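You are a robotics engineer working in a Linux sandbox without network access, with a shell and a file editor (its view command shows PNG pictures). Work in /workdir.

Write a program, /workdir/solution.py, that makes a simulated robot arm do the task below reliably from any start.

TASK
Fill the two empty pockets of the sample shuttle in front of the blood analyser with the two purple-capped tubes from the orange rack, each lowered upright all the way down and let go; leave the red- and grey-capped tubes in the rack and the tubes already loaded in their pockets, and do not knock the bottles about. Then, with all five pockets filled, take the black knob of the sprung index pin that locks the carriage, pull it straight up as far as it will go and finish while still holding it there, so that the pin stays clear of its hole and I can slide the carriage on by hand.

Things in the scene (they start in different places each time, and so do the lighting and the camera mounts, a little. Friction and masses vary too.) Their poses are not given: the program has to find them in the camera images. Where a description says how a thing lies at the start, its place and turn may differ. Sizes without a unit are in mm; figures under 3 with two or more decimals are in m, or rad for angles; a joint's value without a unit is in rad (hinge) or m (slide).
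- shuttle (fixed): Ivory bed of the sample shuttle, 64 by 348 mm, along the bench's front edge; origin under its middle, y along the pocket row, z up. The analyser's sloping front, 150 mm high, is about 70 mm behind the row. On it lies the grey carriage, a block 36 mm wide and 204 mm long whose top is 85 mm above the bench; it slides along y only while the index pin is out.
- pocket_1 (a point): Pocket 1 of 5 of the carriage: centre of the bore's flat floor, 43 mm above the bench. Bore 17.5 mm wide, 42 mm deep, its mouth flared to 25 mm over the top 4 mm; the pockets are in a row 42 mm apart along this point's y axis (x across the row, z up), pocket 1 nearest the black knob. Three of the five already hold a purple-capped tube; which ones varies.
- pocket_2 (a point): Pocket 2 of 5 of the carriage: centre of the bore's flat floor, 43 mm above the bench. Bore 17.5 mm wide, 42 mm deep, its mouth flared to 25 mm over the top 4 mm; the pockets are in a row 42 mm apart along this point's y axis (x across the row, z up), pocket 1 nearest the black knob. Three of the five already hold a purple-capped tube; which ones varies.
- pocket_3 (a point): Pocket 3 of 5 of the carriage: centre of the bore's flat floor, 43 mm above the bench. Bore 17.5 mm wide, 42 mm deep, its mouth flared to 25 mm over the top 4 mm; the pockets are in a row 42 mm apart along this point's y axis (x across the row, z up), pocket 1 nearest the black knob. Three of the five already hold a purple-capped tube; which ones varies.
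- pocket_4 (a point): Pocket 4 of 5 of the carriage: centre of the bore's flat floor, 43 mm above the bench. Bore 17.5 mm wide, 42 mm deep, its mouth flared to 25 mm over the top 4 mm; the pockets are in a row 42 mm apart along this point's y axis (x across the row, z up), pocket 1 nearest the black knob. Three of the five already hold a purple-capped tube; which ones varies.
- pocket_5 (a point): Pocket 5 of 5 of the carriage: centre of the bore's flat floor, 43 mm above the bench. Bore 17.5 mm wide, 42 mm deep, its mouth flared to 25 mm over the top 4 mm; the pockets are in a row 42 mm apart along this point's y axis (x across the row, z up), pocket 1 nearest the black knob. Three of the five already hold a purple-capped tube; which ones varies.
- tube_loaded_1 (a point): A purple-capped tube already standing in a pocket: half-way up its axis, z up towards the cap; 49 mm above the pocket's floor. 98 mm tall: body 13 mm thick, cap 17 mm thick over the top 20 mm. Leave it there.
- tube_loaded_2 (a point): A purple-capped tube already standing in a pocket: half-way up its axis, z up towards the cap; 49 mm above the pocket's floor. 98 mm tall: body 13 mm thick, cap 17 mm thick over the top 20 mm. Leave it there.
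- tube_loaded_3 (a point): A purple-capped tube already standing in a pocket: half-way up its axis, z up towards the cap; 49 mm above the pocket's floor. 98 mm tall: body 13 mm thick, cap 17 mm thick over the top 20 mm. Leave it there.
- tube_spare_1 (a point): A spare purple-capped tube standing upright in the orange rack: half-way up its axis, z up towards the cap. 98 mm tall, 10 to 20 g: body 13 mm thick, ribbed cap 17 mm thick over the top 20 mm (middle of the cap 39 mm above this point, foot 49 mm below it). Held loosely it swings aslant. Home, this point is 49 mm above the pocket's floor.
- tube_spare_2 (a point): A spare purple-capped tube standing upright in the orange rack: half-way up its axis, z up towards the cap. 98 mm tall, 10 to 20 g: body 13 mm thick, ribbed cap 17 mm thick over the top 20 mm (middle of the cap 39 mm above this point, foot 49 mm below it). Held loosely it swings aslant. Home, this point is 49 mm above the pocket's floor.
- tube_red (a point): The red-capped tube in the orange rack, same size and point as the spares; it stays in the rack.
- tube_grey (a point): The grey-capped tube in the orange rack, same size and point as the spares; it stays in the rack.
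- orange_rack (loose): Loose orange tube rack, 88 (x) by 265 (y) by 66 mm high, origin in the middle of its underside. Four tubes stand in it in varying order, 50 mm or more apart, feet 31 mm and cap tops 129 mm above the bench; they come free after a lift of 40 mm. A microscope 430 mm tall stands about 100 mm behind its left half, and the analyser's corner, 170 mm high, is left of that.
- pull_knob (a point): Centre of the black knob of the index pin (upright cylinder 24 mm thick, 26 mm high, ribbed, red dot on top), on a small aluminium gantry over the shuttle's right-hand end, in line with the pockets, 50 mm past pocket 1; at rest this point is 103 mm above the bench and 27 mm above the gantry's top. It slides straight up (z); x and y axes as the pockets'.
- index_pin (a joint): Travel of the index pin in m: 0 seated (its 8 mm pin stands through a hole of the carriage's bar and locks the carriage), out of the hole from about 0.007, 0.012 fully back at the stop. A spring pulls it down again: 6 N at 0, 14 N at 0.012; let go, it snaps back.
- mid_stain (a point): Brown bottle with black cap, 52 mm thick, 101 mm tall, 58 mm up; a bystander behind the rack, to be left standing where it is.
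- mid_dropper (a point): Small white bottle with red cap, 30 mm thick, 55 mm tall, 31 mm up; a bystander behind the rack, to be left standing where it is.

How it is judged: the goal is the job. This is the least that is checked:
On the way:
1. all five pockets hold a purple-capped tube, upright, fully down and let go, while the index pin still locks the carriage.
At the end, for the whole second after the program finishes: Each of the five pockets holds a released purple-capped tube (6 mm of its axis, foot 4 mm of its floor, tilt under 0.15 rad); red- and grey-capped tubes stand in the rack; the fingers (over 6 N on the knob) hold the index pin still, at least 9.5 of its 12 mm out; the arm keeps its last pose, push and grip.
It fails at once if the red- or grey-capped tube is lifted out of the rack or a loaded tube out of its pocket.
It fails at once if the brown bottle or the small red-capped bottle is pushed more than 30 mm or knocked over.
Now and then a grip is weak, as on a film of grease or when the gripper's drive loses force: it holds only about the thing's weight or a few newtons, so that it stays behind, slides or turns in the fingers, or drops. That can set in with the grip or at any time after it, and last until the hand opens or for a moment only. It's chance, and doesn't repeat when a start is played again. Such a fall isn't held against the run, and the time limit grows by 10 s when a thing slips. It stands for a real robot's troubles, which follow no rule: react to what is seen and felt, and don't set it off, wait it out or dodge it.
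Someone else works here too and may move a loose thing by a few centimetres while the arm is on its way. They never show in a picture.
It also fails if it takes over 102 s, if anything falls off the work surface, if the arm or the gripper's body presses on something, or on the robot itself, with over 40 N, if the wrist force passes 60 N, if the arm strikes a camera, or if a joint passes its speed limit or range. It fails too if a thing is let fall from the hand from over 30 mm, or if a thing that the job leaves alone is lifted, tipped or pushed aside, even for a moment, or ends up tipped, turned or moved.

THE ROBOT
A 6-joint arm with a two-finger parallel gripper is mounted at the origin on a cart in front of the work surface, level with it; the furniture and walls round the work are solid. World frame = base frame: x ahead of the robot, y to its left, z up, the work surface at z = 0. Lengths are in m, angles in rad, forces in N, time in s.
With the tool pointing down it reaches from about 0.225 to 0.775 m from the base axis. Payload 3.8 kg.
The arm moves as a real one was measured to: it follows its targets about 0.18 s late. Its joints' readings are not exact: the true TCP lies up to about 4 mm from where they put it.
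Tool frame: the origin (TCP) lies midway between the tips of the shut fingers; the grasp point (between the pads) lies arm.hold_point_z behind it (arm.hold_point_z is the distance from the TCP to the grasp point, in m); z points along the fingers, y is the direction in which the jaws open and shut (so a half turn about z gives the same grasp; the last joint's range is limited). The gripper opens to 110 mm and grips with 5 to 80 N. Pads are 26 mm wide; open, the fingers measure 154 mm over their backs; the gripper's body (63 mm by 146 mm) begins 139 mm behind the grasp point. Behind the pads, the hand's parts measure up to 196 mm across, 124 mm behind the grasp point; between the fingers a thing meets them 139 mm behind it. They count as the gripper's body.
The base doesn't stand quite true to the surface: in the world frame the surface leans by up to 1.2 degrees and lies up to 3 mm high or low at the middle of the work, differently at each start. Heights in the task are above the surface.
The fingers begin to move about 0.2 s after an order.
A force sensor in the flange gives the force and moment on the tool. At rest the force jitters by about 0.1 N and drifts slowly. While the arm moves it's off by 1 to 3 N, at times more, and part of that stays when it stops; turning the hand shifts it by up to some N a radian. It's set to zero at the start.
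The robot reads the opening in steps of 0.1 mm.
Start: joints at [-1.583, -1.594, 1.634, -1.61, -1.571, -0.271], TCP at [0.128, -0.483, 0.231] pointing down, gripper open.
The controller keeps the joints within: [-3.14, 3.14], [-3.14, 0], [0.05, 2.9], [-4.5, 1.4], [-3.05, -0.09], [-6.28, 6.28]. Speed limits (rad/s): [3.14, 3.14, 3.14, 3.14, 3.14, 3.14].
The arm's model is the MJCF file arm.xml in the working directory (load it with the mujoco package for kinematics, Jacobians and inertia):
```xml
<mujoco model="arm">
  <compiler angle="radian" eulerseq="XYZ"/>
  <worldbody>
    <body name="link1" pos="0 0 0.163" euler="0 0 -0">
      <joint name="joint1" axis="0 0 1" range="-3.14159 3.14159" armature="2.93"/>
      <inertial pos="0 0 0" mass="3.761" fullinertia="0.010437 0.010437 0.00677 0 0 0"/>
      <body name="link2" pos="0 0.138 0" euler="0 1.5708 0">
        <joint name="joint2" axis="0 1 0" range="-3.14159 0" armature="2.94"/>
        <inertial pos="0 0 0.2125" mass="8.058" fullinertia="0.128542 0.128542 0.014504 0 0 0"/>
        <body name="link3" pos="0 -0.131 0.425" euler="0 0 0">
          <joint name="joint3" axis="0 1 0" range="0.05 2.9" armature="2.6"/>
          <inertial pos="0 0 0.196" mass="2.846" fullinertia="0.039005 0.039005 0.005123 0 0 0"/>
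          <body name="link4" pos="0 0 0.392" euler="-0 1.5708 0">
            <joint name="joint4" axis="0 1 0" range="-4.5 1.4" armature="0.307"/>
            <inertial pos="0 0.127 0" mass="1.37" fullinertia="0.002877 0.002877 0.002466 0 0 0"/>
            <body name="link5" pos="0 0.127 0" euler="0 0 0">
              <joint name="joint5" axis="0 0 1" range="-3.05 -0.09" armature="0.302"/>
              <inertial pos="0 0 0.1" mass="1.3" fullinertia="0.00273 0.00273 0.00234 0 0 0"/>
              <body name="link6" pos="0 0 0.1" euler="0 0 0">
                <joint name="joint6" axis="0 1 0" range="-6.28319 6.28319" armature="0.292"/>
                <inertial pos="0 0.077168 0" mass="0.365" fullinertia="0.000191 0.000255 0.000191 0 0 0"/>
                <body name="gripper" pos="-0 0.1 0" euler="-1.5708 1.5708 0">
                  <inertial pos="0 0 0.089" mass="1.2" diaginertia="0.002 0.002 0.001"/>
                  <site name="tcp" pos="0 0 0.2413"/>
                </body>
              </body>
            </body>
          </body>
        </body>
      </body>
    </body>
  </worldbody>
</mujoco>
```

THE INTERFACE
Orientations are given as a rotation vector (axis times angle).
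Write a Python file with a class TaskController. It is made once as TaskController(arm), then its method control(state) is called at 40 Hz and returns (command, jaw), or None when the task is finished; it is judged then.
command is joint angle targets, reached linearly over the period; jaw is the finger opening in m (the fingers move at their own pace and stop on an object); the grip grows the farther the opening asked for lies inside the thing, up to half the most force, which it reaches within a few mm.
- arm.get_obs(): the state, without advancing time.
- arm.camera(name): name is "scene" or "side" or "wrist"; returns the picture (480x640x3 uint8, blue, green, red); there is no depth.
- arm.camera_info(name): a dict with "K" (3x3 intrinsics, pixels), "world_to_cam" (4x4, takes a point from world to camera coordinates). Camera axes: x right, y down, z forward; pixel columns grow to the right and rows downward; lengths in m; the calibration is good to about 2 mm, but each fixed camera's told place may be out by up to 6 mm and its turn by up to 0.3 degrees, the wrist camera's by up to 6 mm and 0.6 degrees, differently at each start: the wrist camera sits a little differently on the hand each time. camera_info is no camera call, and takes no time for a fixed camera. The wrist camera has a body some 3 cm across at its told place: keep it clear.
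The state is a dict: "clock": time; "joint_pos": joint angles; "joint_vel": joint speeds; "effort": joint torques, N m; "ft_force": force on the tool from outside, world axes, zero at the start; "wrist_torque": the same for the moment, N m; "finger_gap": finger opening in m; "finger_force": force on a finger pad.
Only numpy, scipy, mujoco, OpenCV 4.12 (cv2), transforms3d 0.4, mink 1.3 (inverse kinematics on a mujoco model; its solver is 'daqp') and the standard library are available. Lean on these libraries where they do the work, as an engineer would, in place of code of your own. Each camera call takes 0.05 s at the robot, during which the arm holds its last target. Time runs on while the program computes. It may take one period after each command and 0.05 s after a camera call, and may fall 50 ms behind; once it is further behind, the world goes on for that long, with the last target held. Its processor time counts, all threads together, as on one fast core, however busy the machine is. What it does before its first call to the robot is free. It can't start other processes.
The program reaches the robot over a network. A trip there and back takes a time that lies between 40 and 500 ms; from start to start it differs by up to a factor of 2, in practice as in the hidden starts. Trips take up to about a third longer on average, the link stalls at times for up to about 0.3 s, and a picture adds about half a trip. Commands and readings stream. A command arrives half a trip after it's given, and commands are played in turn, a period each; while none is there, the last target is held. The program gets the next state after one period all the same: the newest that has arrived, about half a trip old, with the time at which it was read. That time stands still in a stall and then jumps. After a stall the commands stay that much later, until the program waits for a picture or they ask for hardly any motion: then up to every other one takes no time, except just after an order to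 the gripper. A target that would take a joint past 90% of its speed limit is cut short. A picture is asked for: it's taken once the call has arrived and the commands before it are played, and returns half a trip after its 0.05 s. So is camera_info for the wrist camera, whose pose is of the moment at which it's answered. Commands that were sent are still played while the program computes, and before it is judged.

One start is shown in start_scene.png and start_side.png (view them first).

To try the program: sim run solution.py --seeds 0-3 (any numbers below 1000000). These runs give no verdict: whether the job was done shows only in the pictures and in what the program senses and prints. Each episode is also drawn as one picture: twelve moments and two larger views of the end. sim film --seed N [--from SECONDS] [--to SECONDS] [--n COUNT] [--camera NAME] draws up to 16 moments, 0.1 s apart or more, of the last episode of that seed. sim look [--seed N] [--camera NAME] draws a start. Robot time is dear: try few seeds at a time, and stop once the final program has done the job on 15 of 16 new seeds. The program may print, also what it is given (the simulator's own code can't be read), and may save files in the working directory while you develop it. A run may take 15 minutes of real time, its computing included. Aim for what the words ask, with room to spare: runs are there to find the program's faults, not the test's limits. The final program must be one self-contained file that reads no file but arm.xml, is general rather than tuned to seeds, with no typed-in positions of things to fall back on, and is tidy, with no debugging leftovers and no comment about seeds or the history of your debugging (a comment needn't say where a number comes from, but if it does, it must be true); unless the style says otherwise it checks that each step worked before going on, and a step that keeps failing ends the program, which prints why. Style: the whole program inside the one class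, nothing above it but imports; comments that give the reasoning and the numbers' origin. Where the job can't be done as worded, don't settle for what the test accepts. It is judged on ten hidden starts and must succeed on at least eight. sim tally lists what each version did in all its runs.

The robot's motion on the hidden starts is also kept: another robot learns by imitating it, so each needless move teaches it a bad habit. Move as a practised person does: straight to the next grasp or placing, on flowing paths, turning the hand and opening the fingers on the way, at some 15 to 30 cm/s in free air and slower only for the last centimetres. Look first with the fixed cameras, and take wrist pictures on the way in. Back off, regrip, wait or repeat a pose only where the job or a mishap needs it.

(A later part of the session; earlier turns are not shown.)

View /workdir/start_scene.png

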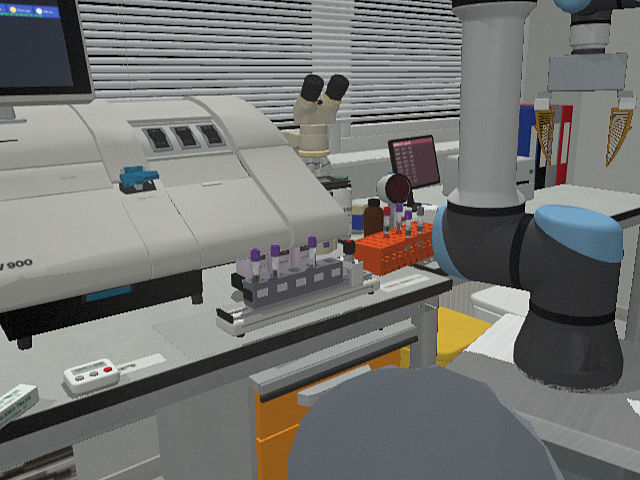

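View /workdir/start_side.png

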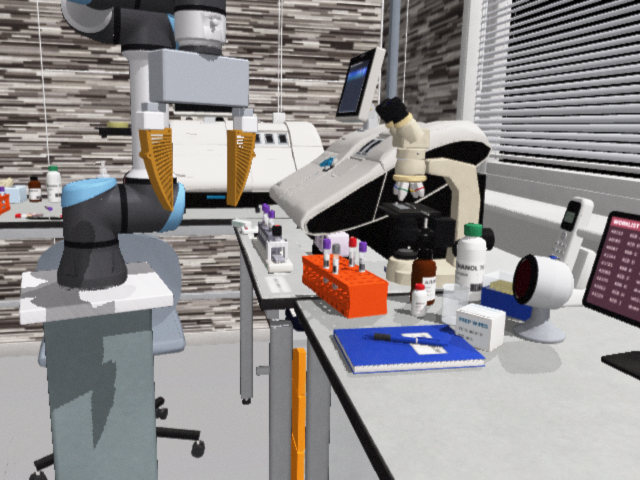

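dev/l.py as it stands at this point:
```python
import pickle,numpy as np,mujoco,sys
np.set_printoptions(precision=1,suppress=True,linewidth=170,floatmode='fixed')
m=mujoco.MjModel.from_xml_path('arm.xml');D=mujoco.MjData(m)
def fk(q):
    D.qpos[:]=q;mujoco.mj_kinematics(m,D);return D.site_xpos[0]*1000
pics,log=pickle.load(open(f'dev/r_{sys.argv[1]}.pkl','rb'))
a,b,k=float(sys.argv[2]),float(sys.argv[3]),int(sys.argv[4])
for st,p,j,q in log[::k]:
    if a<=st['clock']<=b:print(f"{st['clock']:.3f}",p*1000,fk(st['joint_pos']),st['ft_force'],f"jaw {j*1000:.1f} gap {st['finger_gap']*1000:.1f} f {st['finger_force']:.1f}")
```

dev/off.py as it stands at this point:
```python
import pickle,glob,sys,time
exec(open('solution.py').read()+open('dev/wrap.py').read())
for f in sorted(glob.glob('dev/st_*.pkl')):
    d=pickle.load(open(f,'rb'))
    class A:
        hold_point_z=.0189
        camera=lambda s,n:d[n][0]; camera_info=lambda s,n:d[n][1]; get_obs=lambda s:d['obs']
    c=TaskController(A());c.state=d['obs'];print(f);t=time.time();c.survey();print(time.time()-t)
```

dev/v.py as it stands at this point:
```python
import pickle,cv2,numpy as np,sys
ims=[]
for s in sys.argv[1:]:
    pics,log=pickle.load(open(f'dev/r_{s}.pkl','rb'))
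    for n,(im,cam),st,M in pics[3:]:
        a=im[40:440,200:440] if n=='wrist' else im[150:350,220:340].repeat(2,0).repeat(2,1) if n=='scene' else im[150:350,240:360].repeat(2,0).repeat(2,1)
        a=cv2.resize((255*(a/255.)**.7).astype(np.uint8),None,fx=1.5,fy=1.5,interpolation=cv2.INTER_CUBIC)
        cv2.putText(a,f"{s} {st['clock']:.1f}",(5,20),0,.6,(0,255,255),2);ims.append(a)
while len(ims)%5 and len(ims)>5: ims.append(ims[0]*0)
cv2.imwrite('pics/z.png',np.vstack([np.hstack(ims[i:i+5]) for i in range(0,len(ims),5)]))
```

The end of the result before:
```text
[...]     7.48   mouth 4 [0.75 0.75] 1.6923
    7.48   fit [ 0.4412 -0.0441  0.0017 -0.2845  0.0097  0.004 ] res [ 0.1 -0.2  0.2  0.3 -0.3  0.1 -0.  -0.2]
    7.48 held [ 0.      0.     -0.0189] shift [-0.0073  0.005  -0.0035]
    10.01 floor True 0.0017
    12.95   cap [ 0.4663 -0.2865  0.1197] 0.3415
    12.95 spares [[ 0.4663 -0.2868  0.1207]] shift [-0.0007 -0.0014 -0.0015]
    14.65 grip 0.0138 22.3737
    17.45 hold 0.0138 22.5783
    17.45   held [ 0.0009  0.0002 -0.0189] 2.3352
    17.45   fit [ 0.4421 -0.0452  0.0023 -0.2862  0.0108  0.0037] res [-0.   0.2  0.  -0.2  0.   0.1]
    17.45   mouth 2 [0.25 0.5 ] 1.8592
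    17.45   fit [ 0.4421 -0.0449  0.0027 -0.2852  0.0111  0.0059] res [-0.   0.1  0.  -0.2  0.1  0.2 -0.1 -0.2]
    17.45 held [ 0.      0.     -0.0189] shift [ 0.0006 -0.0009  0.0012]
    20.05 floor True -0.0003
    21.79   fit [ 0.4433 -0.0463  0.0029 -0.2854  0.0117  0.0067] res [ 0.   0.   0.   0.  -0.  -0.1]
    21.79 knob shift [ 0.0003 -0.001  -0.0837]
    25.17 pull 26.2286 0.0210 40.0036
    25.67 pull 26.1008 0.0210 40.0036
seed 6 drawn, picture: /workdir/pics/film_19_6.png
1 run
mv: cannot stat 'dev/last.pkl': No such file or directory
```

```bash
cd /workdir; python dev/v.py 1; cp pics/z.png pics/w.png; sim film --seed 3 --from 23.2 --to 24.8 --n 8 --camera wrist; sim film --seed 3 --from 23.8 --to 24.8 --n 4 --camera side; python dev/l.py 1 14.2 16.2 4;python dev/l.py 1 19.2 27 6
```

View /workdir/pics/w.png

View /workdir/pics/film_16_3.png

```text
picture: /workdir/pics/part_0_3.png
picture: /workdir/pics/part_1_3.png
14.267 [ 502.4 -329.8   93.8] [ 502.5 -329.9  114.6] [-3.3 -1.6  0.6] jaw 36.0 gap 36.0 f 0.0
14.367 [ 502.4 -329.8   92.6] [ 502.4 -329.8  105.8] [-3.5 -1.2  0.3] jaw 36.0 gap 36.0 f 0.0
14.467 [ 502.4 -329.8   92.5] [ 502.4 -329.8   99.1] [-3.4 -0.3 -0.3] jaw 36.0 gap 36.0 f 0.0
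14.567 [ 502.4 -329.8   92.5] [ 502.3 -329.8   95.2] [-3.7 -1.1 -0.0] jaw 13.3 gap 36.0 f 0.0
14.667 [ 502.4 -329.8   92.5] [ 502.3 -329.7   93.4] [-2.9 -1.1  0.4] jaw 13.3 gap 36.0 f 0.0
14.767 [ 502.4 -329.8   92.5] [ 502.4 -329.8   92.8] [-2.9 -1.0  0.5] jaw 13.3 gap 36.0 f 0.0
14.867 [ 502.4 -329.8   92.5] [ 502.4 -329.8   92.6] [-3.4 -1.1  0.3] jaw 13.3 gap 22.9 f 0.0
14.967 [ 502.4 -329.8   92.5] [ 502.4 -329.8   92.6] [-3.2 -1.0  0.4] jaw 13.3 gap 14.5 f 6.3
15.067 [ 502.4 -329.8   92.5] [ 502.4 -329.8   92.5] [-3.2 -0.9  0.8] jaw 13.3 gap 13.7 f 11.5
15.167 [ 502.4 -329.8   93.1] [ 502.4 -329.8   92.5] [-3.4 -1.0  0.8] jaw 13.3 gap 13.6 f 12.0
15.267 [ 502.4 -329.8   97.5] [ 502.4 -329.8   92.5] [-3.5 -0.9  0.9] jaw 13.3 gap 13.6 f 12.1
15.367 [ 502.4 -329.8  108.1] [ 502.4 -329.8   92.7] [-3.0 -1.5  0.5] jaw 13.3 gap 13.6 f 12.1
15.467 [ 502.4 -329.8  123.8] [ 502.3 -329.7   94.2] [-3.1 -1.6 -0.6] jaw 13.3 gap 13.6 f 12.1
15.567 [ 502.4 -329.8  144.4] [ 502.3 -329.7   99.5] [-3.5 -1.1 -1.7] jaw 13.3 gap 13.6 f 12.1
15.667 [ 502.4 -329.8  170.0] [ 502.3 -329.7  110.0] [-3.7 -0.9 -1.9] jaw 13.3 gap 13.6 f 12.1
15.767 [ 501.5 -328.4  196.2] [ 502.4 -329.8  125.4] [-2.9 -0.4 -2.8] jaw 13.3 gap 13.6 f 12.1
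15.867 [ 497.1 -319.8  214.4] [ 502.6 -330.0  145.8] [-3.5 -2.0 -1.2] jaw 13.3 gap 13.6 f 12.1
15.967 [ 489.5 -300.3  221.2] [ 502.6 -329.8  170.1] [-3.1 -2.1  0.4] jaw 13.3 gap 13.6 f 12.1
16.067 [ 481.6 -274.4  221.9] [ 500.8 -326.7  193.3] [-3.3 -3.0 -0.6] jaw 13.3 gap 13.6 f 12.1
16.167 [ 474.4 -247.3  221.9] [ 496.2 -316.3  209.5] [-3.0 -1.6  1.5] jaw 13.3 gap 13.6 f 12.1
19.217 [479.2  75.6 152.8] [479.6  75.6 180.5] [-2.9 -1.6  0.3] jaw 13.3 gap 13.6 f 12.1
19.367 [479.1  75.6 143.8] [479.3  75.6 164.2] [-3.1 -1.9 -0.2] jaw 13.3 gap 13.6 f 12.1
19.517 [479.0  75.7 134.8] [479.2  75.6 153.0] [-3.2 -1.1  0.3] jaw 14.5 gap 13.6 f 12.1
19.667 [479.0  75.7 125.8] [479.2  75.6 143.6] [-4.0 -1.3  0.5] jaw 14.5 gap 13.6 f 12.1
19.817 [478.9  75.7 119.1] [479.1  75.7 134.5] [-2.7 -1.4  0.4] jaw 14.5 gap 14.2 f 7.2
19.967 [478.9  75.7 116.5] [479.0  75.7 125.9] [-2.9 -0.6  0.3] jaw 14.5 gap 14.7 f 5.6
20.117 [478.9  75.7 114.9] [478.9  75.7 119.9] [-3.5 -0.7  0.2] jaw 14.5 gap 14.7 f 5.6
20.267 [478.8  75.7 113.4] [478.8  75.7 116.8] [-2.9 -0.8 -0.0] jaw 14.5 gap 14.7 f 5.6
20.417 [478.8  75.7 111.9] [478.8  75.7 115.0] [-2.7 -0.8  0.0] jaw 14.5 gap 14.7 f 5.6
20.567 [478.8  75.7 110.4] [478.8  75.7 113.5] [-3.1 -1.5  0.3] jaw 14.5 gap 14.7 f 5.6
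20.717 [478.8  75.7 108.9] [478.8  75.7 112.0] [-3.1 -1.5  0.5] jaw 14.5 gap 14.7 f 5.6
20.867 [478.8  75.7 107.5] [478.8  75.7 110.5] [-3.2 -1.7  0.3] jaw 14.5 gap 14.7 f 5.6
21.017 [478.8  75.7 106.4] [478.8  75.7 109.0] [-3.1 -1.5  0.5] jaw 14.5 gap 14.7 f 5.6
21.167 [478.8  75.7 106.2] [478.8  75.7 107.5] [-3.0 -1.1  0.4] jaw 14.5 gap 14.7 f 5.6
21.317 [478.8  75.7 106.2] [478.8  75.7 106.6] [-3.4 -1.4  0.7] jaw 36.0 gap 14.7 f 5.6
21.467 [478.8  75.7 106.2] [478.8  75.7 106.3] [-3.2 -1.2  0.3] jaw 36.0 gap 14.7 f 5.6
21.617 [478.8  75.7 112.4] [478.8  75.7 106.2] [-3.3 -0.8  0.8] jaw 36.0 gap 21.5 f 0.0
21.767 [478.6  75.2 141.1] [478.7  75.7 106.7] [-3.1 -1.1  0.1] jaw 36.0 gap 35.3 f 0.0
21.917 [475.2  62.3 168.6] [478.5  75.7 116.0] [-3.9 -1.2 -1.5] jaw 38.0 gap 36.0 f 0.0
22.067 [465.8  27.6 172.5] [478.5  73.5 141.8] [-1.3 -0.3 -0.1] jaw 38.0 gap 36.0 f 0.0
22.217 [457.3  -4.0 170.7] [474.8  58.1 164.1] [-2.0  0.8  1.6] jaw 38.0 gap 36.6 f 0.0
22.367 [455.0 -12.9 170.2] [466.4  27.0 170.5] [-3.8 -1.0  0.5] jaw 38.0 gap 37.9 f 0.0
22.517 [454.9 -13.0 170.2] [458.9   0.2 170.6] [-3.6 -2.7  0.4] jaw 38.0 gap 37.9 f 0.0
22.667 [454.9 -13.0 170.2] [455.8 -10.2 170.3] [-3.0 -1.7  0.1] jaw 38.0 gap 37.9 f 0.0
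23.217 [454.9 -13.1 166.9] [454.9 -13.0 170.2] [-2.7 -0.8  0.1] jaw 38.0 gap 37.9 f 0.0
23.367 [454.8 -13.6 151.2] [455.0 -13.0 169.8] [-3.0 -1.0  0.7] jaw 38.0 gap 37.9 f 0.0
23.517 [454.7 -14.2 130.2] [455.1 -13.2 164.7] [-2.6 -1.3  0.9] jaw 38.0 gap 37.9 f 0.0
23.667 [454.6 -14.4 113.1] [455.0 -13.7 149.9] [-3.9 -1.6  1.3] jaw 38.0 gap 37.9 f 0.0
23.817 [454.6 -14.4  99.0] [454.9 -14.2 130.9] [-3.0 -2.2  0.6] jaw 38.0 gap 37.9 f 0.0
23.967 [454.6 -14.4  89.4] [454.8 -14.4 114.0] [-2.5 -0.1  1.0] jaw 38.0 gap 37.9 f 0.0
24.117 [454.6 -14.4  86.2] [454.7 -14.4 100.0] [-2.9 -1.1  0.1] jaw 38.0 gap 37.9 f 0.0
24.267 [454.6 -14.4  86.1] [454.6 -14.4  90.9] [-3.0 -1.4  0.5] jaw 16.0 gap 37.9 f 0.0
24.417 [454.6 -14.4  86.1] [454.6 -14.4  87.1] [-3.1 -1.0  0.2] jaw 16.0 gap 37.9 f 0.0
24.567 [454.6 -14.4  86.1] [454.6 -14.4  86.3] [-3.3 -1.2  0.4] jaw 16.0 gap 37.9 f 0.0
24.717 [454.6 -14.4  86.1] [454.5 -14.4  86.1] [-4.7 -0.4  2.1] jaw 16.0 gap 19.2 f 40.0
24.867 [454.6 -14.4  86.3] [454.5 -14.4  86.1] [-4.9 -0.6  2.4] jaw 16.0 gap 19.2 f 40.0
25.017 [454.6 -14.4  88.1] [454.5 -14.4  86.1] [-4.7 -0.9  2.1] jaw 16.0 gap 19.2 f 40.0
25.167 [454.6 -14.4  91.7] [454.4 -14.3  86.3] [-2.8 -0.7 -4.2] jaw 16.0 gap 19.2 f 40.0
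25.317 [454.6 -14.4  95.5] [454.3 -14.2  88.1] [-0.9 -0.9 -7.2] jaw 16.0 gap 19.2 f 40.0
25.467 [454.6 -14.4  98.8] [454.3 -14.2  91.2] [-0.6 -1.2 -9.7] jaw 16.0 gap 19.2 f 40.0
25.617 [454.6 -14.4 100.1] [454.3 -14.2  94.8] [  0.9  -0.8 -12.3] jaw 16.0 gap 19.2 f 40.0
25.767 [454.6 -14.4 100.2] [454.4 -14.1  97.7] [  1.6  -0.7 -13.7] jaw 16.0 gap 19.2 f 40.0
25.917 [454.6 -14.4 100.2] [454.3 -14.1  98.9] [  3.7  -1.0 -19.3] jaw 16.0 gap 19.2 f 40.0
26.067 [454.6 -14.4 100.2] [454.3 -14.0  99.0] [  5.0  -1.3 -21.7] jaw 16.0 gap 19.2 f 40.0
26.217 [454.6 -14.4 100.2] [454.3 -14.0  99.1] [  5.4  -1.4 -22.1] jaw 16.0 gap 19.2 f 40.0
26.367 [454.6 -14.4 100.2] [454.3 -14.0  99.1] [  5.4  -1.2 -22.1] jaw 16.0 gap 19.2 f 40.0
26.517 [454.6 -14.4 100.2] [454.2 -14.0  99.1] [  5.6  -1.2 -22.1] jaw 16.0 gap 19.2 f 40.0
26.667 [454.6 -14.4 100.2] [454.2 -14.0  99.1] [  5.4  -1.5 -21.9] jaw 16.0 gap 19.2 f 40.0
```

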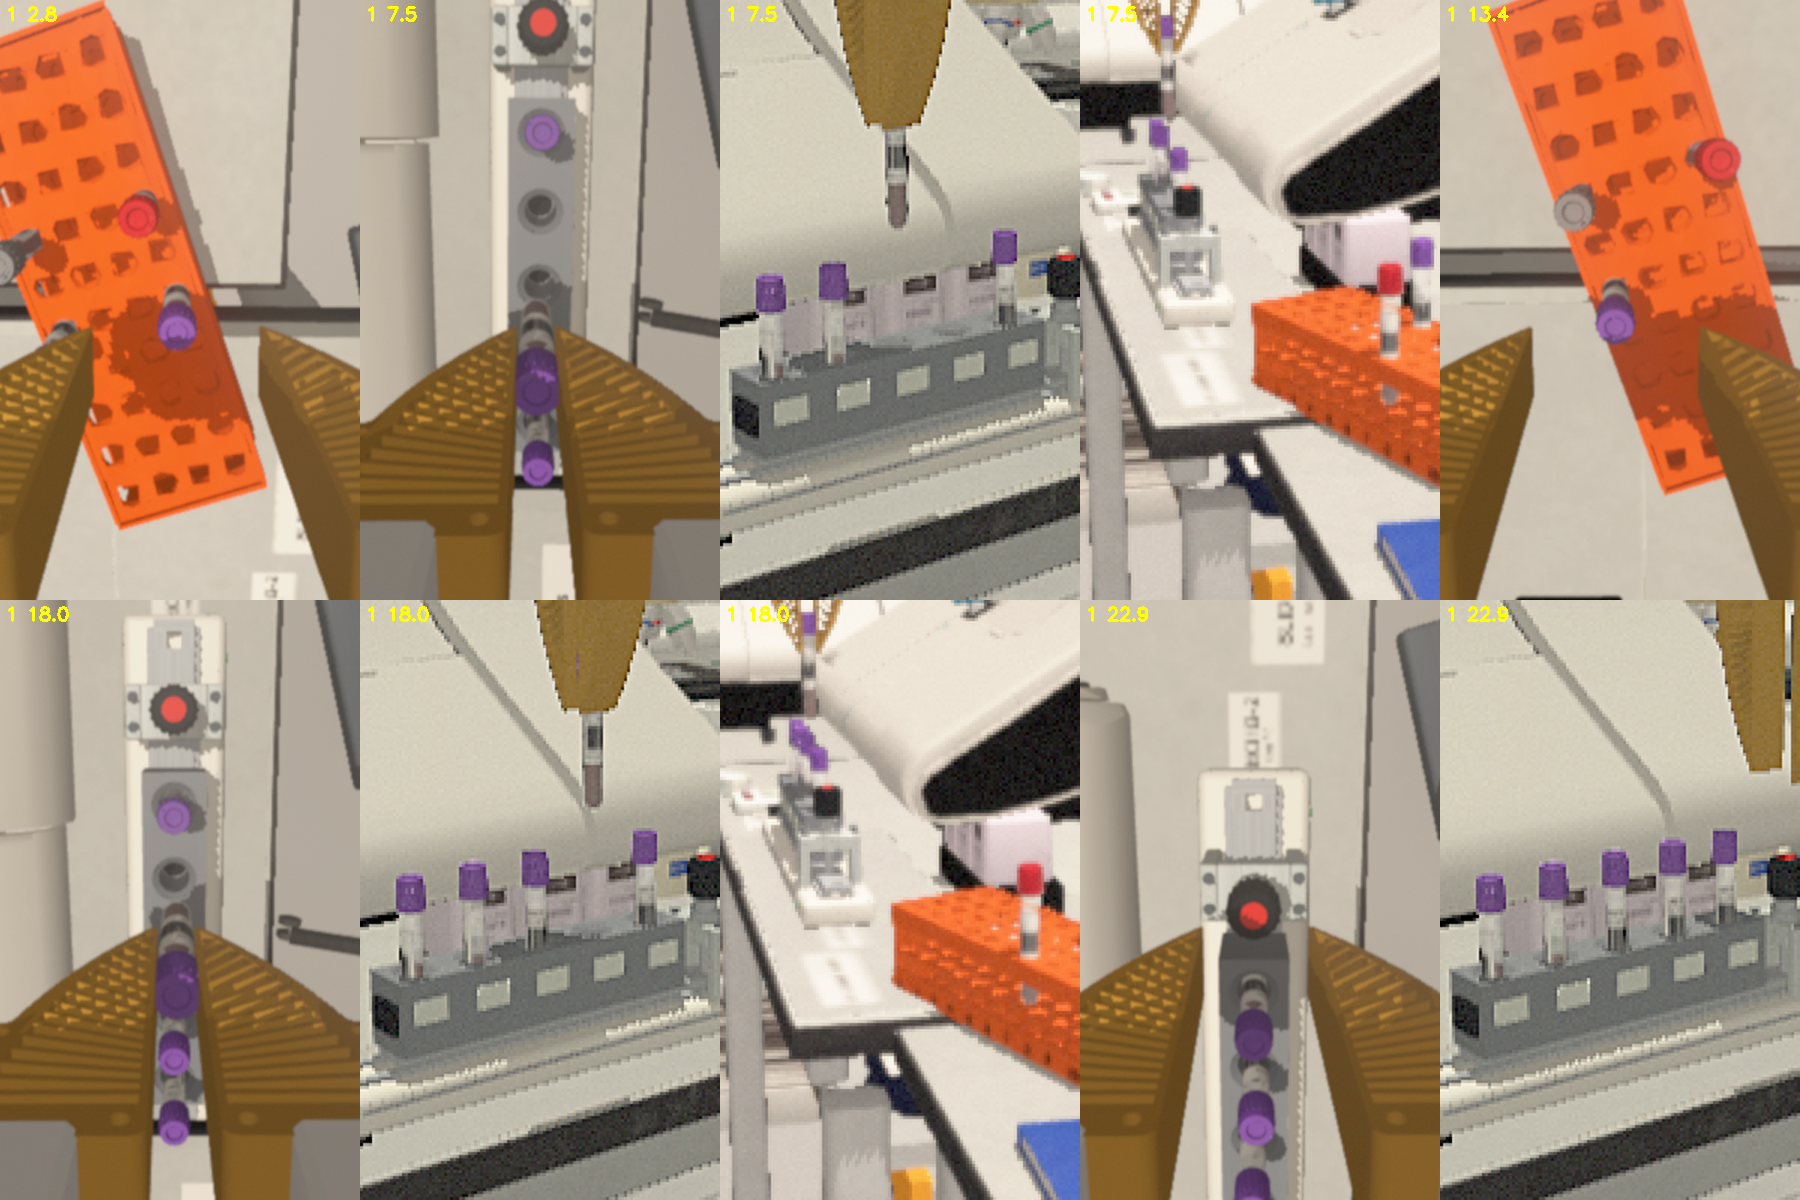

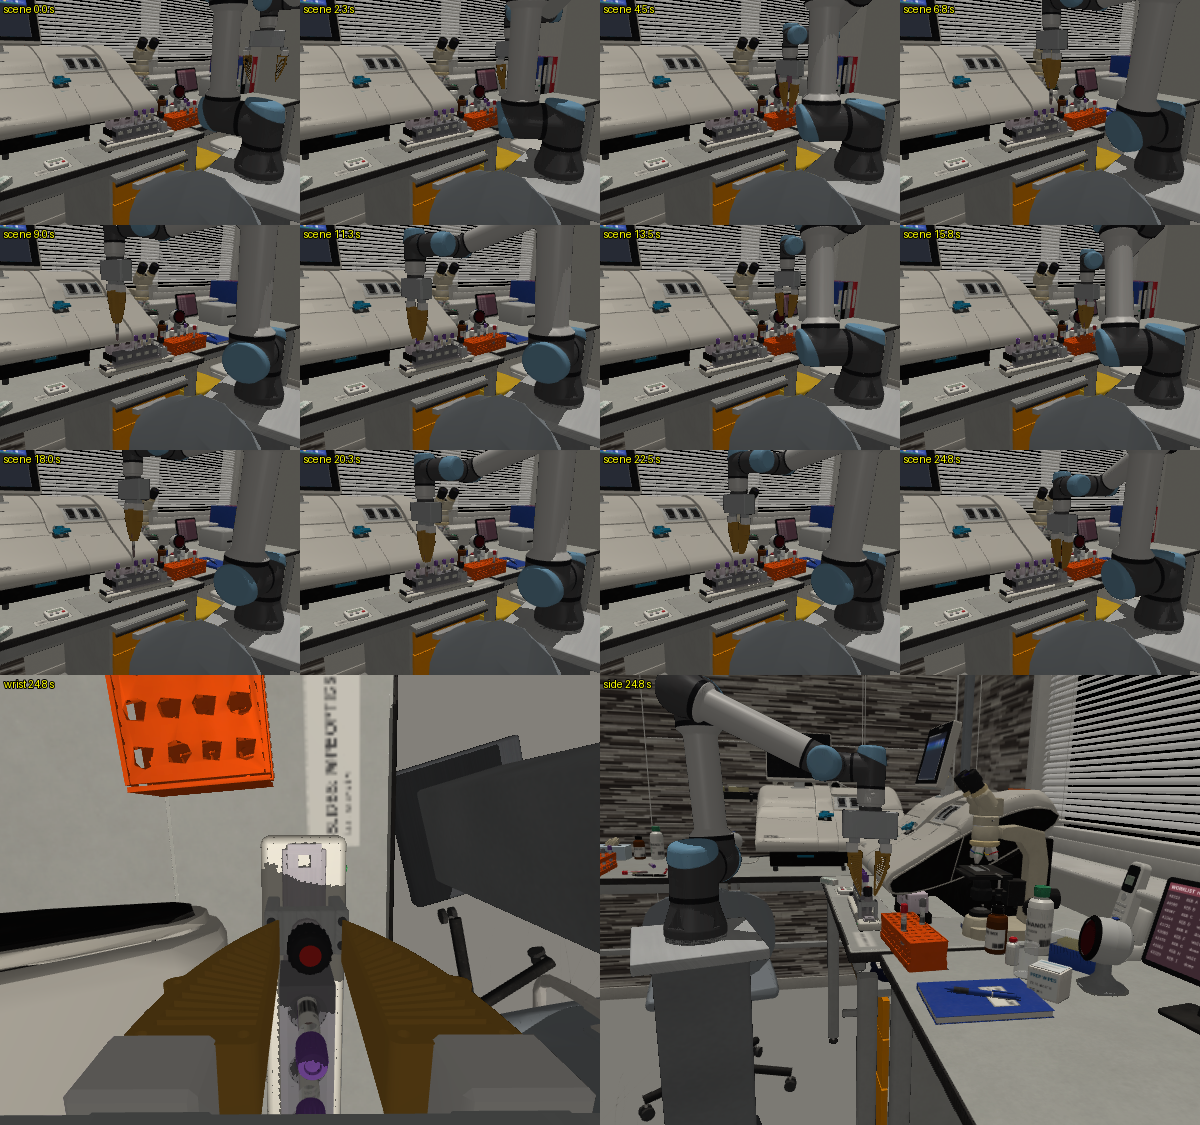

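View /workdir/pics/part_1_3.png

View /workdir/pics/part_0_3.png

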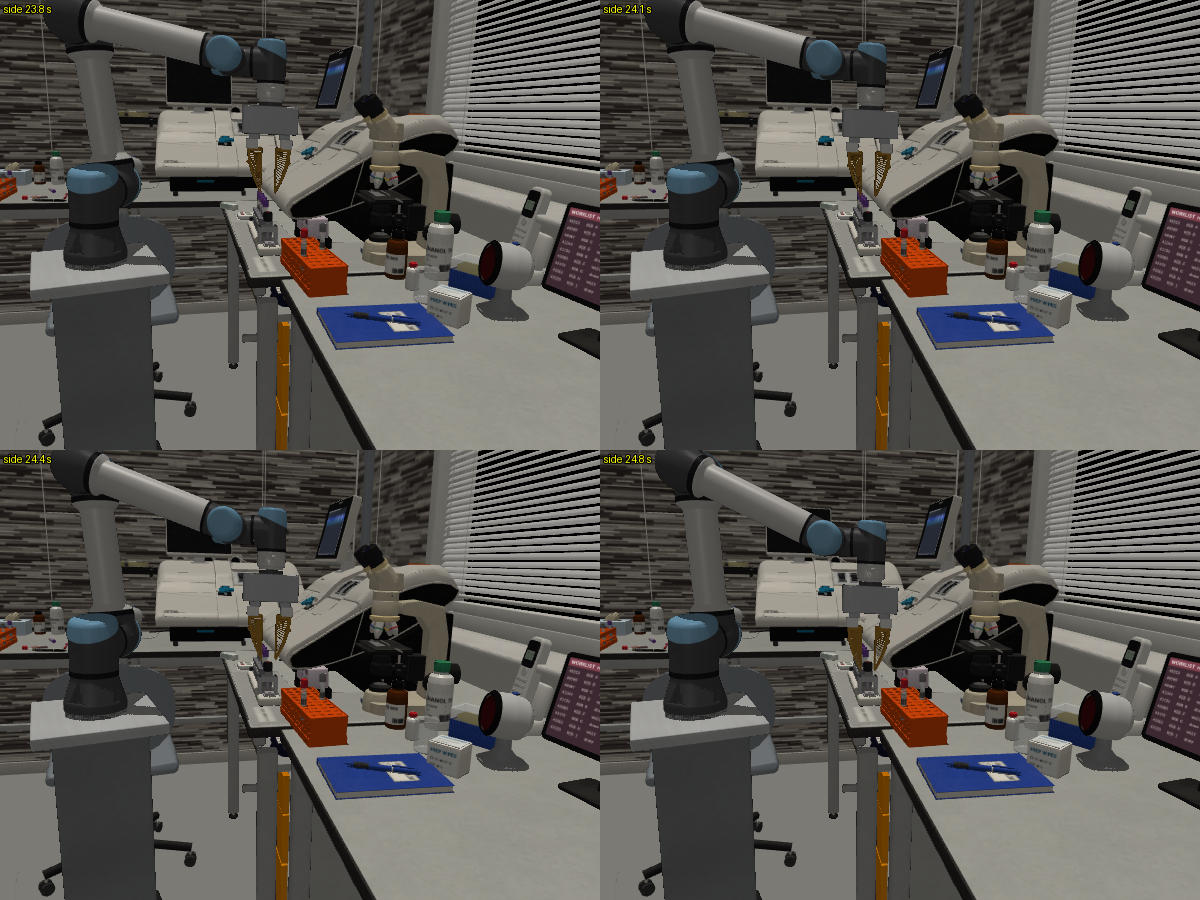

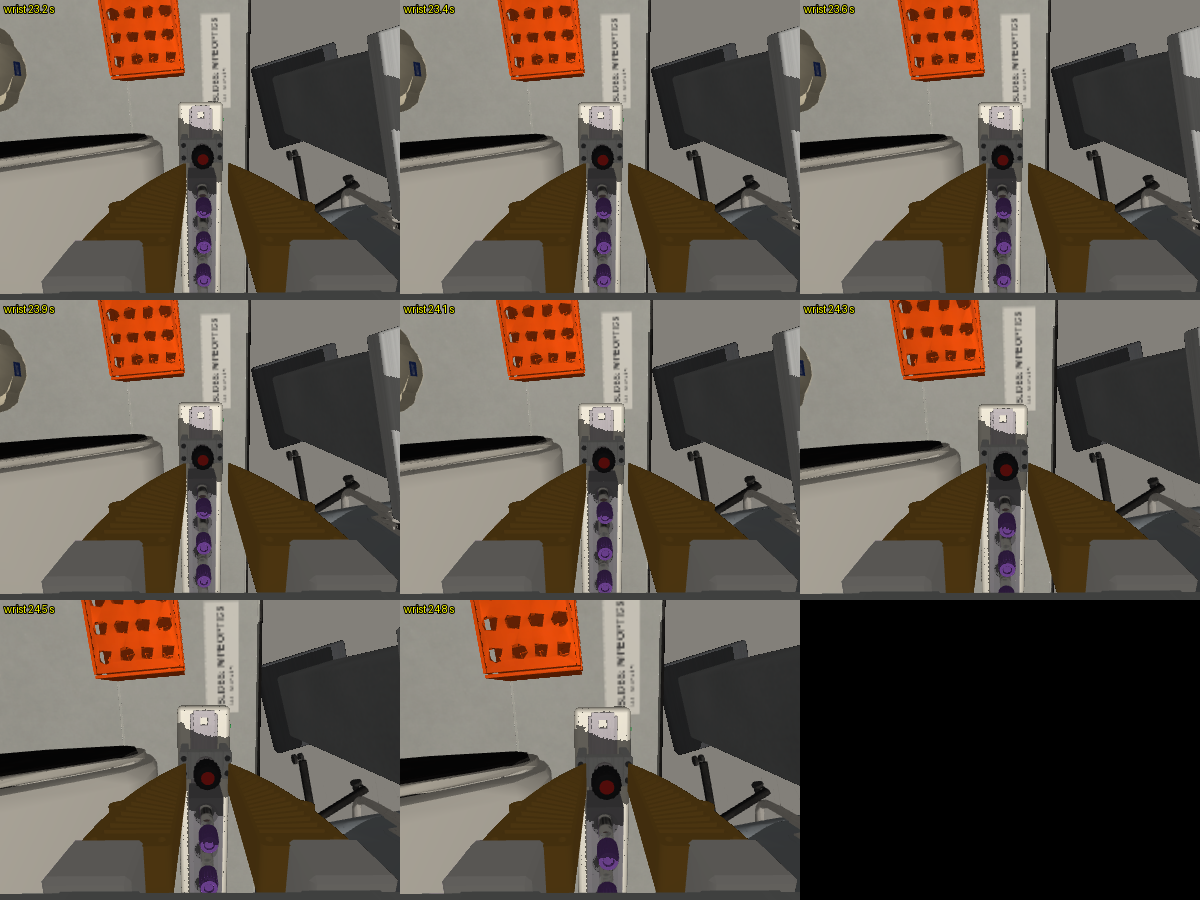

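```bash
cd /workdir; cat solution.py > dev/p2.py; cat >> dev/p2.py <<'E'

B=TaskController
class TaskController(B):
    def touch(s,x,y,gap,turn,z0,z1):
        rot=s.across(turn)
        yield from s.move([(s.on_shuttle(y,.165,x),rot,.2,gap),(s.on_shuttle(y,z0,x),rot,.15,gap)])
        yield from s.wait(.4);f0=s.state['ft_force'].copy()
        hit=yield from s.move([(s.on_shuttle(y,z1,x),rot,.006,gap)],blend=.1,until=lambda:np.linalg.norm(s.state['ft_force']-f0)>3)
        o,r=s.frame();p=r.inv().apply(s.tool_pose(s.state)[:3,3]-o)
        print(x,y,gap,turn,hit,np.round(p*1000,1),np.round(r.inv().apply(s.state['ft_force']-f0),1),round(s.state['clock'],1))
        yield from s.move([(s.on_shuttle(y,.165,x),rot,.2,gap)],blend=.2)
    def run(s):
        s.solver.update(s.state["joint_pos"]);st=s.tool_pose(s.state)
        s.pos,s.rot=st[:3,3],Rotation.from_matrix(st[:3,:3]);s.jaw=.11;s.survey()
        yield from s.move([(s.on_shuttle(-.15,.2),s.across(),.28,.04),(s.on_shuttle(s.pocket_y(3),.2),s.across(),.28,.04)])
        s.refine_shuttle((yield from s.look()),3)
        yield from s.move([(s.on_shuttle(0,.17),s.across(),.28,.04)])
        s.refine_shuttle((yield from s.look()),None);print(s.shuttle)
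        yield from s.touch(0,0,0,0,.126,.11)
        for g in (.030,.038,.046,.060): yield from s.touch(0,0,g,0,.130 if g<.05 else .14,.088)
        yield from s.touch(0,0,.038,-.87,.125,.088)
        yield from s.touch(0,.2,.038,0,.13,.095)
        yield from s.touch(0,.2,.05,0,.135,.095)
E
sim run dev/p2.py --seeds 3
```

```text
seed 3: ran (59.41 s, 0.07 s of it while the program computed)
  peaks (forces smoothed over 0.04 s; joint_speed as a share of its limit): {'wrist_N': 16.42, 'joint_speed': 0.38}
  printed:
    [ 0.44085668 -0.08146693 -0.00499176 -0.29594986 -0.01271695  0.01390922]
    0 0 0 0 True [ 1.000e-01 -0.000e+00  1.169e+02] [-0.2  0.3  3.2] 8.9
    0 0 0.03 0 False [-0.  -0.  89.4] [-0.5  0.8  0.6] 17.5
    0 0 0.038 0 True [-0.  -0.  99.3] [-1.7  0.3  3. ] 24.6
    0 0 0.046 0 True [ -0.   -0.  108.2] [-1.7 -0.4  2.9] 30.2
    0 0 0.06 0 True [-1.000e-01 -0.000e+00  1.232e+02] [-2.4  0.   2.7] 34.8
    0 0 0.038 -0.87 False [-0.   0.  89.8] [-0.2  0.   0.2] 43.3
    0 0.2 0.038 0 True [-1.00e-01  2.00e+02  9.82e+01] [-2.4  0.1  2.9] 51.6
    0 0.2 0.05 0 True [-1.000e-01  2.000e+02  1.111e+02] [-1.7 -0.2  2.5] 57.5
seed 3 drawn, picture: /workdir/pics/film_20_3.png
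1 run
```

```bash
cd /workdir; cp solution.py dev/v1.py; cat > dev/j.py <<'E'
exec(open('solution.py').read()+open('dev/wrap.py').read())
import pickle,time
np.set_printoptions(precision=2,suppress=True,linewidth=170)
def held(c,image,bg,camera,T):
    change=image.astype(np.float32)-bg
    x,z,lean=(a.ravel() for a in np.meshgrid(np.arange(-4,5,2)*1e-3,np.arange(-30,8,1)*1e-3,np.radians(np.arange(-45,45.1,.75))))
    axis=np.c_[np.sin(lean),0*x,np.cos(lean)];cap=np.c_[x,0*x,z];cam=camera@T
    low=c.project(cam,cap+axis*(.088-.0065)).astype(np.float32);high=c.project(cam,cap+axis*.04).astype(np.float32)
    down=(low-high)/np.linalg.norm(low-high,axis=1,keepdims=True);side=down[:,::-1]*np.float32([1,-1])
    r=.0065*np.linalg.norm(np.cross(camera[0,:3],camera[2,:3]))/(cam[2,3])
    ctr=np.stack([low+(high-low)*f for f in np.linspace(0,1,6)]*2+[low]*5,1)
    nrm=np.stack([side]*6+[-side]*6+[down*np.cos(a)+side*np.sin(a) for a in np.linspace(-.8,.8,5)],1)
    s=[cv2.remap(change,(ctr+nrm*(r+d)).astype(np.float32),None,cv2.INTER_LINEAR) for d in(-1,1)]
    sc=np.tanh(np.abs(s[0]-s[1]).mean(2)/40).mean(1)-2*np.abs(x)
    b=np.argmax(sc);return cap[b]*1000,np.degrees(lean[b]),(cap[b]+axis[b]*.088)*1000,sc[b],np.quantile(sc,.9)
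for s in (1,2,4,5,6):
    pics,log=pickle.load(open(f'dev/r_{s}.pkl','rb'))
    class A: hold_point_z=.0189
    c=TaskController(A());c.note=lambda *a:0;c.state=pics[2][2]
    c.read_fixed(pics[0][1],pics[1][1]);bg,cam0=pics[0][1]
    px0=c.project(cam0,c.on_shuttle(c.pocket_y(c.loaded),.131))
    for i,k in zip((4,8),sorted(set(range(5))-set(c.loaded))[::-1]):
        c.refine_shuttle(pics[i][1],k)
        off=(px0-c.project(cam0,c.on_shuttle(c.pocket_y(c.loaded),.131))).mean(0)
        cam=cam0.copy();cam[:2]+=off[:,None]*cam[2]
        t=time.time();print(s,off,*held(c,pics[i+1][1][0],bg,cam,c.tool_pose(pics[i][2])),round(time.time()-t,3))
E
python dev/j.py
```

```text
1 [0.69 2.21] [  0.   0. -27.] -1.5000000000000002 [-2.3   0.   60.97] 0.9766331911087036 0.24713208644390117 0.036
1 [0.85 2.44] [  0.   0. -30.] -1.5000000000000002 [-2.3   0.   57.97] 0.9649487733840942 0.23911683311462412 0.033
2 [1.23 4.  ] [  0.   0. -21.] 0.7500000000000001 [ 1.15  0.   66.99] 0.9402793645858765 0.26985648057460787 0.04
2 [1.35 4.24] [  0.   0. -21.] 1.5000000000000002 [ 2.3   0.   66.97] 0.9268221259117126 0.291695046401024 0.023
4 [ 1.52 -0.72] [  0.   0. -23.] 0.7500000000000001 [ 1.15  0.   64.99] 0.9855299592018127 0.26503871350288427 0.039
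4 [ 1.3  -0.55] [  4.   0. -22.] -2.25 [ 0.55  0.   65.93] 0.963169650554657 0.28558103277683267 0.023
5 [-1.57 -1.06] [  0.   0. -21.] 0.7500000000000001 [ 1.15  0.   66.99] 0.9963774085044861 0.26516438288688665 0.036
5 [-1.63 -1.63] [  0.   0. -21.] 1.5000000000000002 [ 2.3   0.   66.97] 0.9961509704589844 0.26716605257987985 0.026
6 [-1.77 -3.22] [  0.   0. -18.] -0.7500000000000001 [-1.15  0.   69.99] 0.9885482788085938 0.32232776334285745 0.038
6 [-1.59 -2.37] [  0.   0. -20.] 0.0 [ 0.  0. 68.] 0.9009325504302979 0.3052923449039459 0.022
```

```bash
cd /workdir; python dev/l.py 1 9.3 11.1 3; python - <<'E'
import pickle,cv2,numpy as np
o=[]
for s in (1,2,4,5,6):
    pics,log=pickle.load(open(f'dev/r_{s}.pkl','rb'))
    a=pics[5][1][0];b=pics[0][1][0];d=cv2.absdiff(a,b)
    m=cv2.inRange(cv2.cvtColor(a,cv2.COLOR_BGR2HSV),(12,130,20),(24,255,255))[100:230,150:350];v,u=np.nonzero(m);k=np.argmax(v);v=v[k]+100;u=u[k]+150
    o.append(np.vstack([cv2.resize(x[v-10:v+60,u-22:u+22],None,fx=7,fy=7,interpolation=0) for x in (a,cv2.multiply(d,3))]))
cv2.imwrite('pics/z.png',np.hstack(o))
E
```

View /workdir/pics/z.png

```text
9.367 [489.8 116.3 117.4] [490.0 116.3 130.9] [-3.0 -1.7  0.5] jaw 14.5 gap 14.5 f 5.8
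9.442 [489.8 116.3 116.3] [489.9 116.3 126.6] [-3.5 -1.1  0.6] jaw 14.5 gap 14.7 f 5.6
9.517 [489.8 116.3 115.6] [489.9 116.3 122.9] [-3.4 -0.9  0.4] jaw 14.5 gap 14.7 f 5.6
9.592 [489.8 116.3 114.8] [489.9 116.3 120.1] [-3.2 -0.9  0.5] jaw 14.5 gap 14.7 f 5.6
9.667 [489.8 116.3 114.1] [489.8 116.3 118.1] [-2.9 -1.1  0.1] jaw 14.5 gap 14.7 f 5.6
9.742 [489.8 116.4 113.3] [489.8 116.3 116.7] [-3.0 -1.2  1.2] jaw 14.5 gap 14.7 f 5.6
9.817 [489.8 116.4 112.6] [489.8 116.3 115.7] [-3.2 -1.1  0.6] jaw 14.5 gap 14.7 f 5.6
9.892 [489.8 116.4 111.8] [489.8 116.3 114.8] [-3.0 -1.4  0.4] jaw 14.5 gap 14.7 f 5.6
9.967 [489.8 116.4 111.1] [489.8 116.3 114.1] [-3.5 -1.3 -0.0] jaw 14.5 gap 14.7 f 5.6
10.042 [489.8 116.4 110.3] [489.8 116.4 113.3] [-2.8 -1.6  0.4] jaw 14.5 gap 14.7 f 5.6
10.117 [489.8 116.4 109.6] [489.8 116.4 112.6] [-3.1 -1.3  0.2] jaw 14.5 gap 14.7 f 5.6
10.192 [489.8 116.4 108.8] [489.8 116.4 111.8] [-2.9 -0.7  0.5] jaw 14.5 gap 14.7 f 5.6
10.267 [489.8 116.4 108.1] [489.8 116.4 111.1] [-2.7 -1.3  0.3] jaw 14.5 gap 14.7 f 5.6
10.342 [489.8 116.4 107.3] [489.8 116.4 110.3] [-2.7 -1.2  0.4] jaw 14.5 gap 14.7 f 5.6
10.417 [489.8 116.4 106.7] [489.9 116.3 109.7] [-2.9 -0.9  3.9] jaw 14.5 gap 14.7 f 5.6
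10.492 [489.8 116.4 106.7] [490.2 116.3 109.3] [-3.1 -1.2  8.1] jaw 36.0 gap 14.7 f 5.6
10.567 [489.8 116.4 106.7] [490.4 116.3 108.9] [-3.2 -1.1 12.0] jaw 36.0 gap 14.7 f 5.6
10.642 [489.8 116.4 106.7] [490.6 116.3 108.4] [-3.1 -1.6 12.1] jaw 36.0 gap 14.7 f 5.6
10.717 [489.8 116.4 107.7] [490.6 116.3 108.0] [-3.3 -1.3 12.0] jaw 36.0 gap 14.7 f 5.6
10.792 [489.8 116.4 112.8] [490.2 116.3 107.4] [-3.3 -1.0  0.4] jaw 36.0 gap 21.5 f 0.0
10.867 [489.7 116.4 124.5] [489.8 116.4 106.8] [-3.2 -0.9  0.1] jaw 36.0 gap 33.0 f 0.0
10.942 [489.6 115.8 141.5] [489.7 116.4 107.3] [-2.9 -0.8  0.3] jaw 36.0 gap 35.3 f 0.0
11.017 [488.6 112.1 158.2] [489.5 116.4 109.8] [-3.2 -1.1 -1.1] jaw 36.0 gap 35.9 f 0.0
11.092 [485.9 102.5 169.3] [489.5 116.3 116.5] [-3.9 -1.9 -1.5] jaw 60.0 gap 36.0 f 0.0
```

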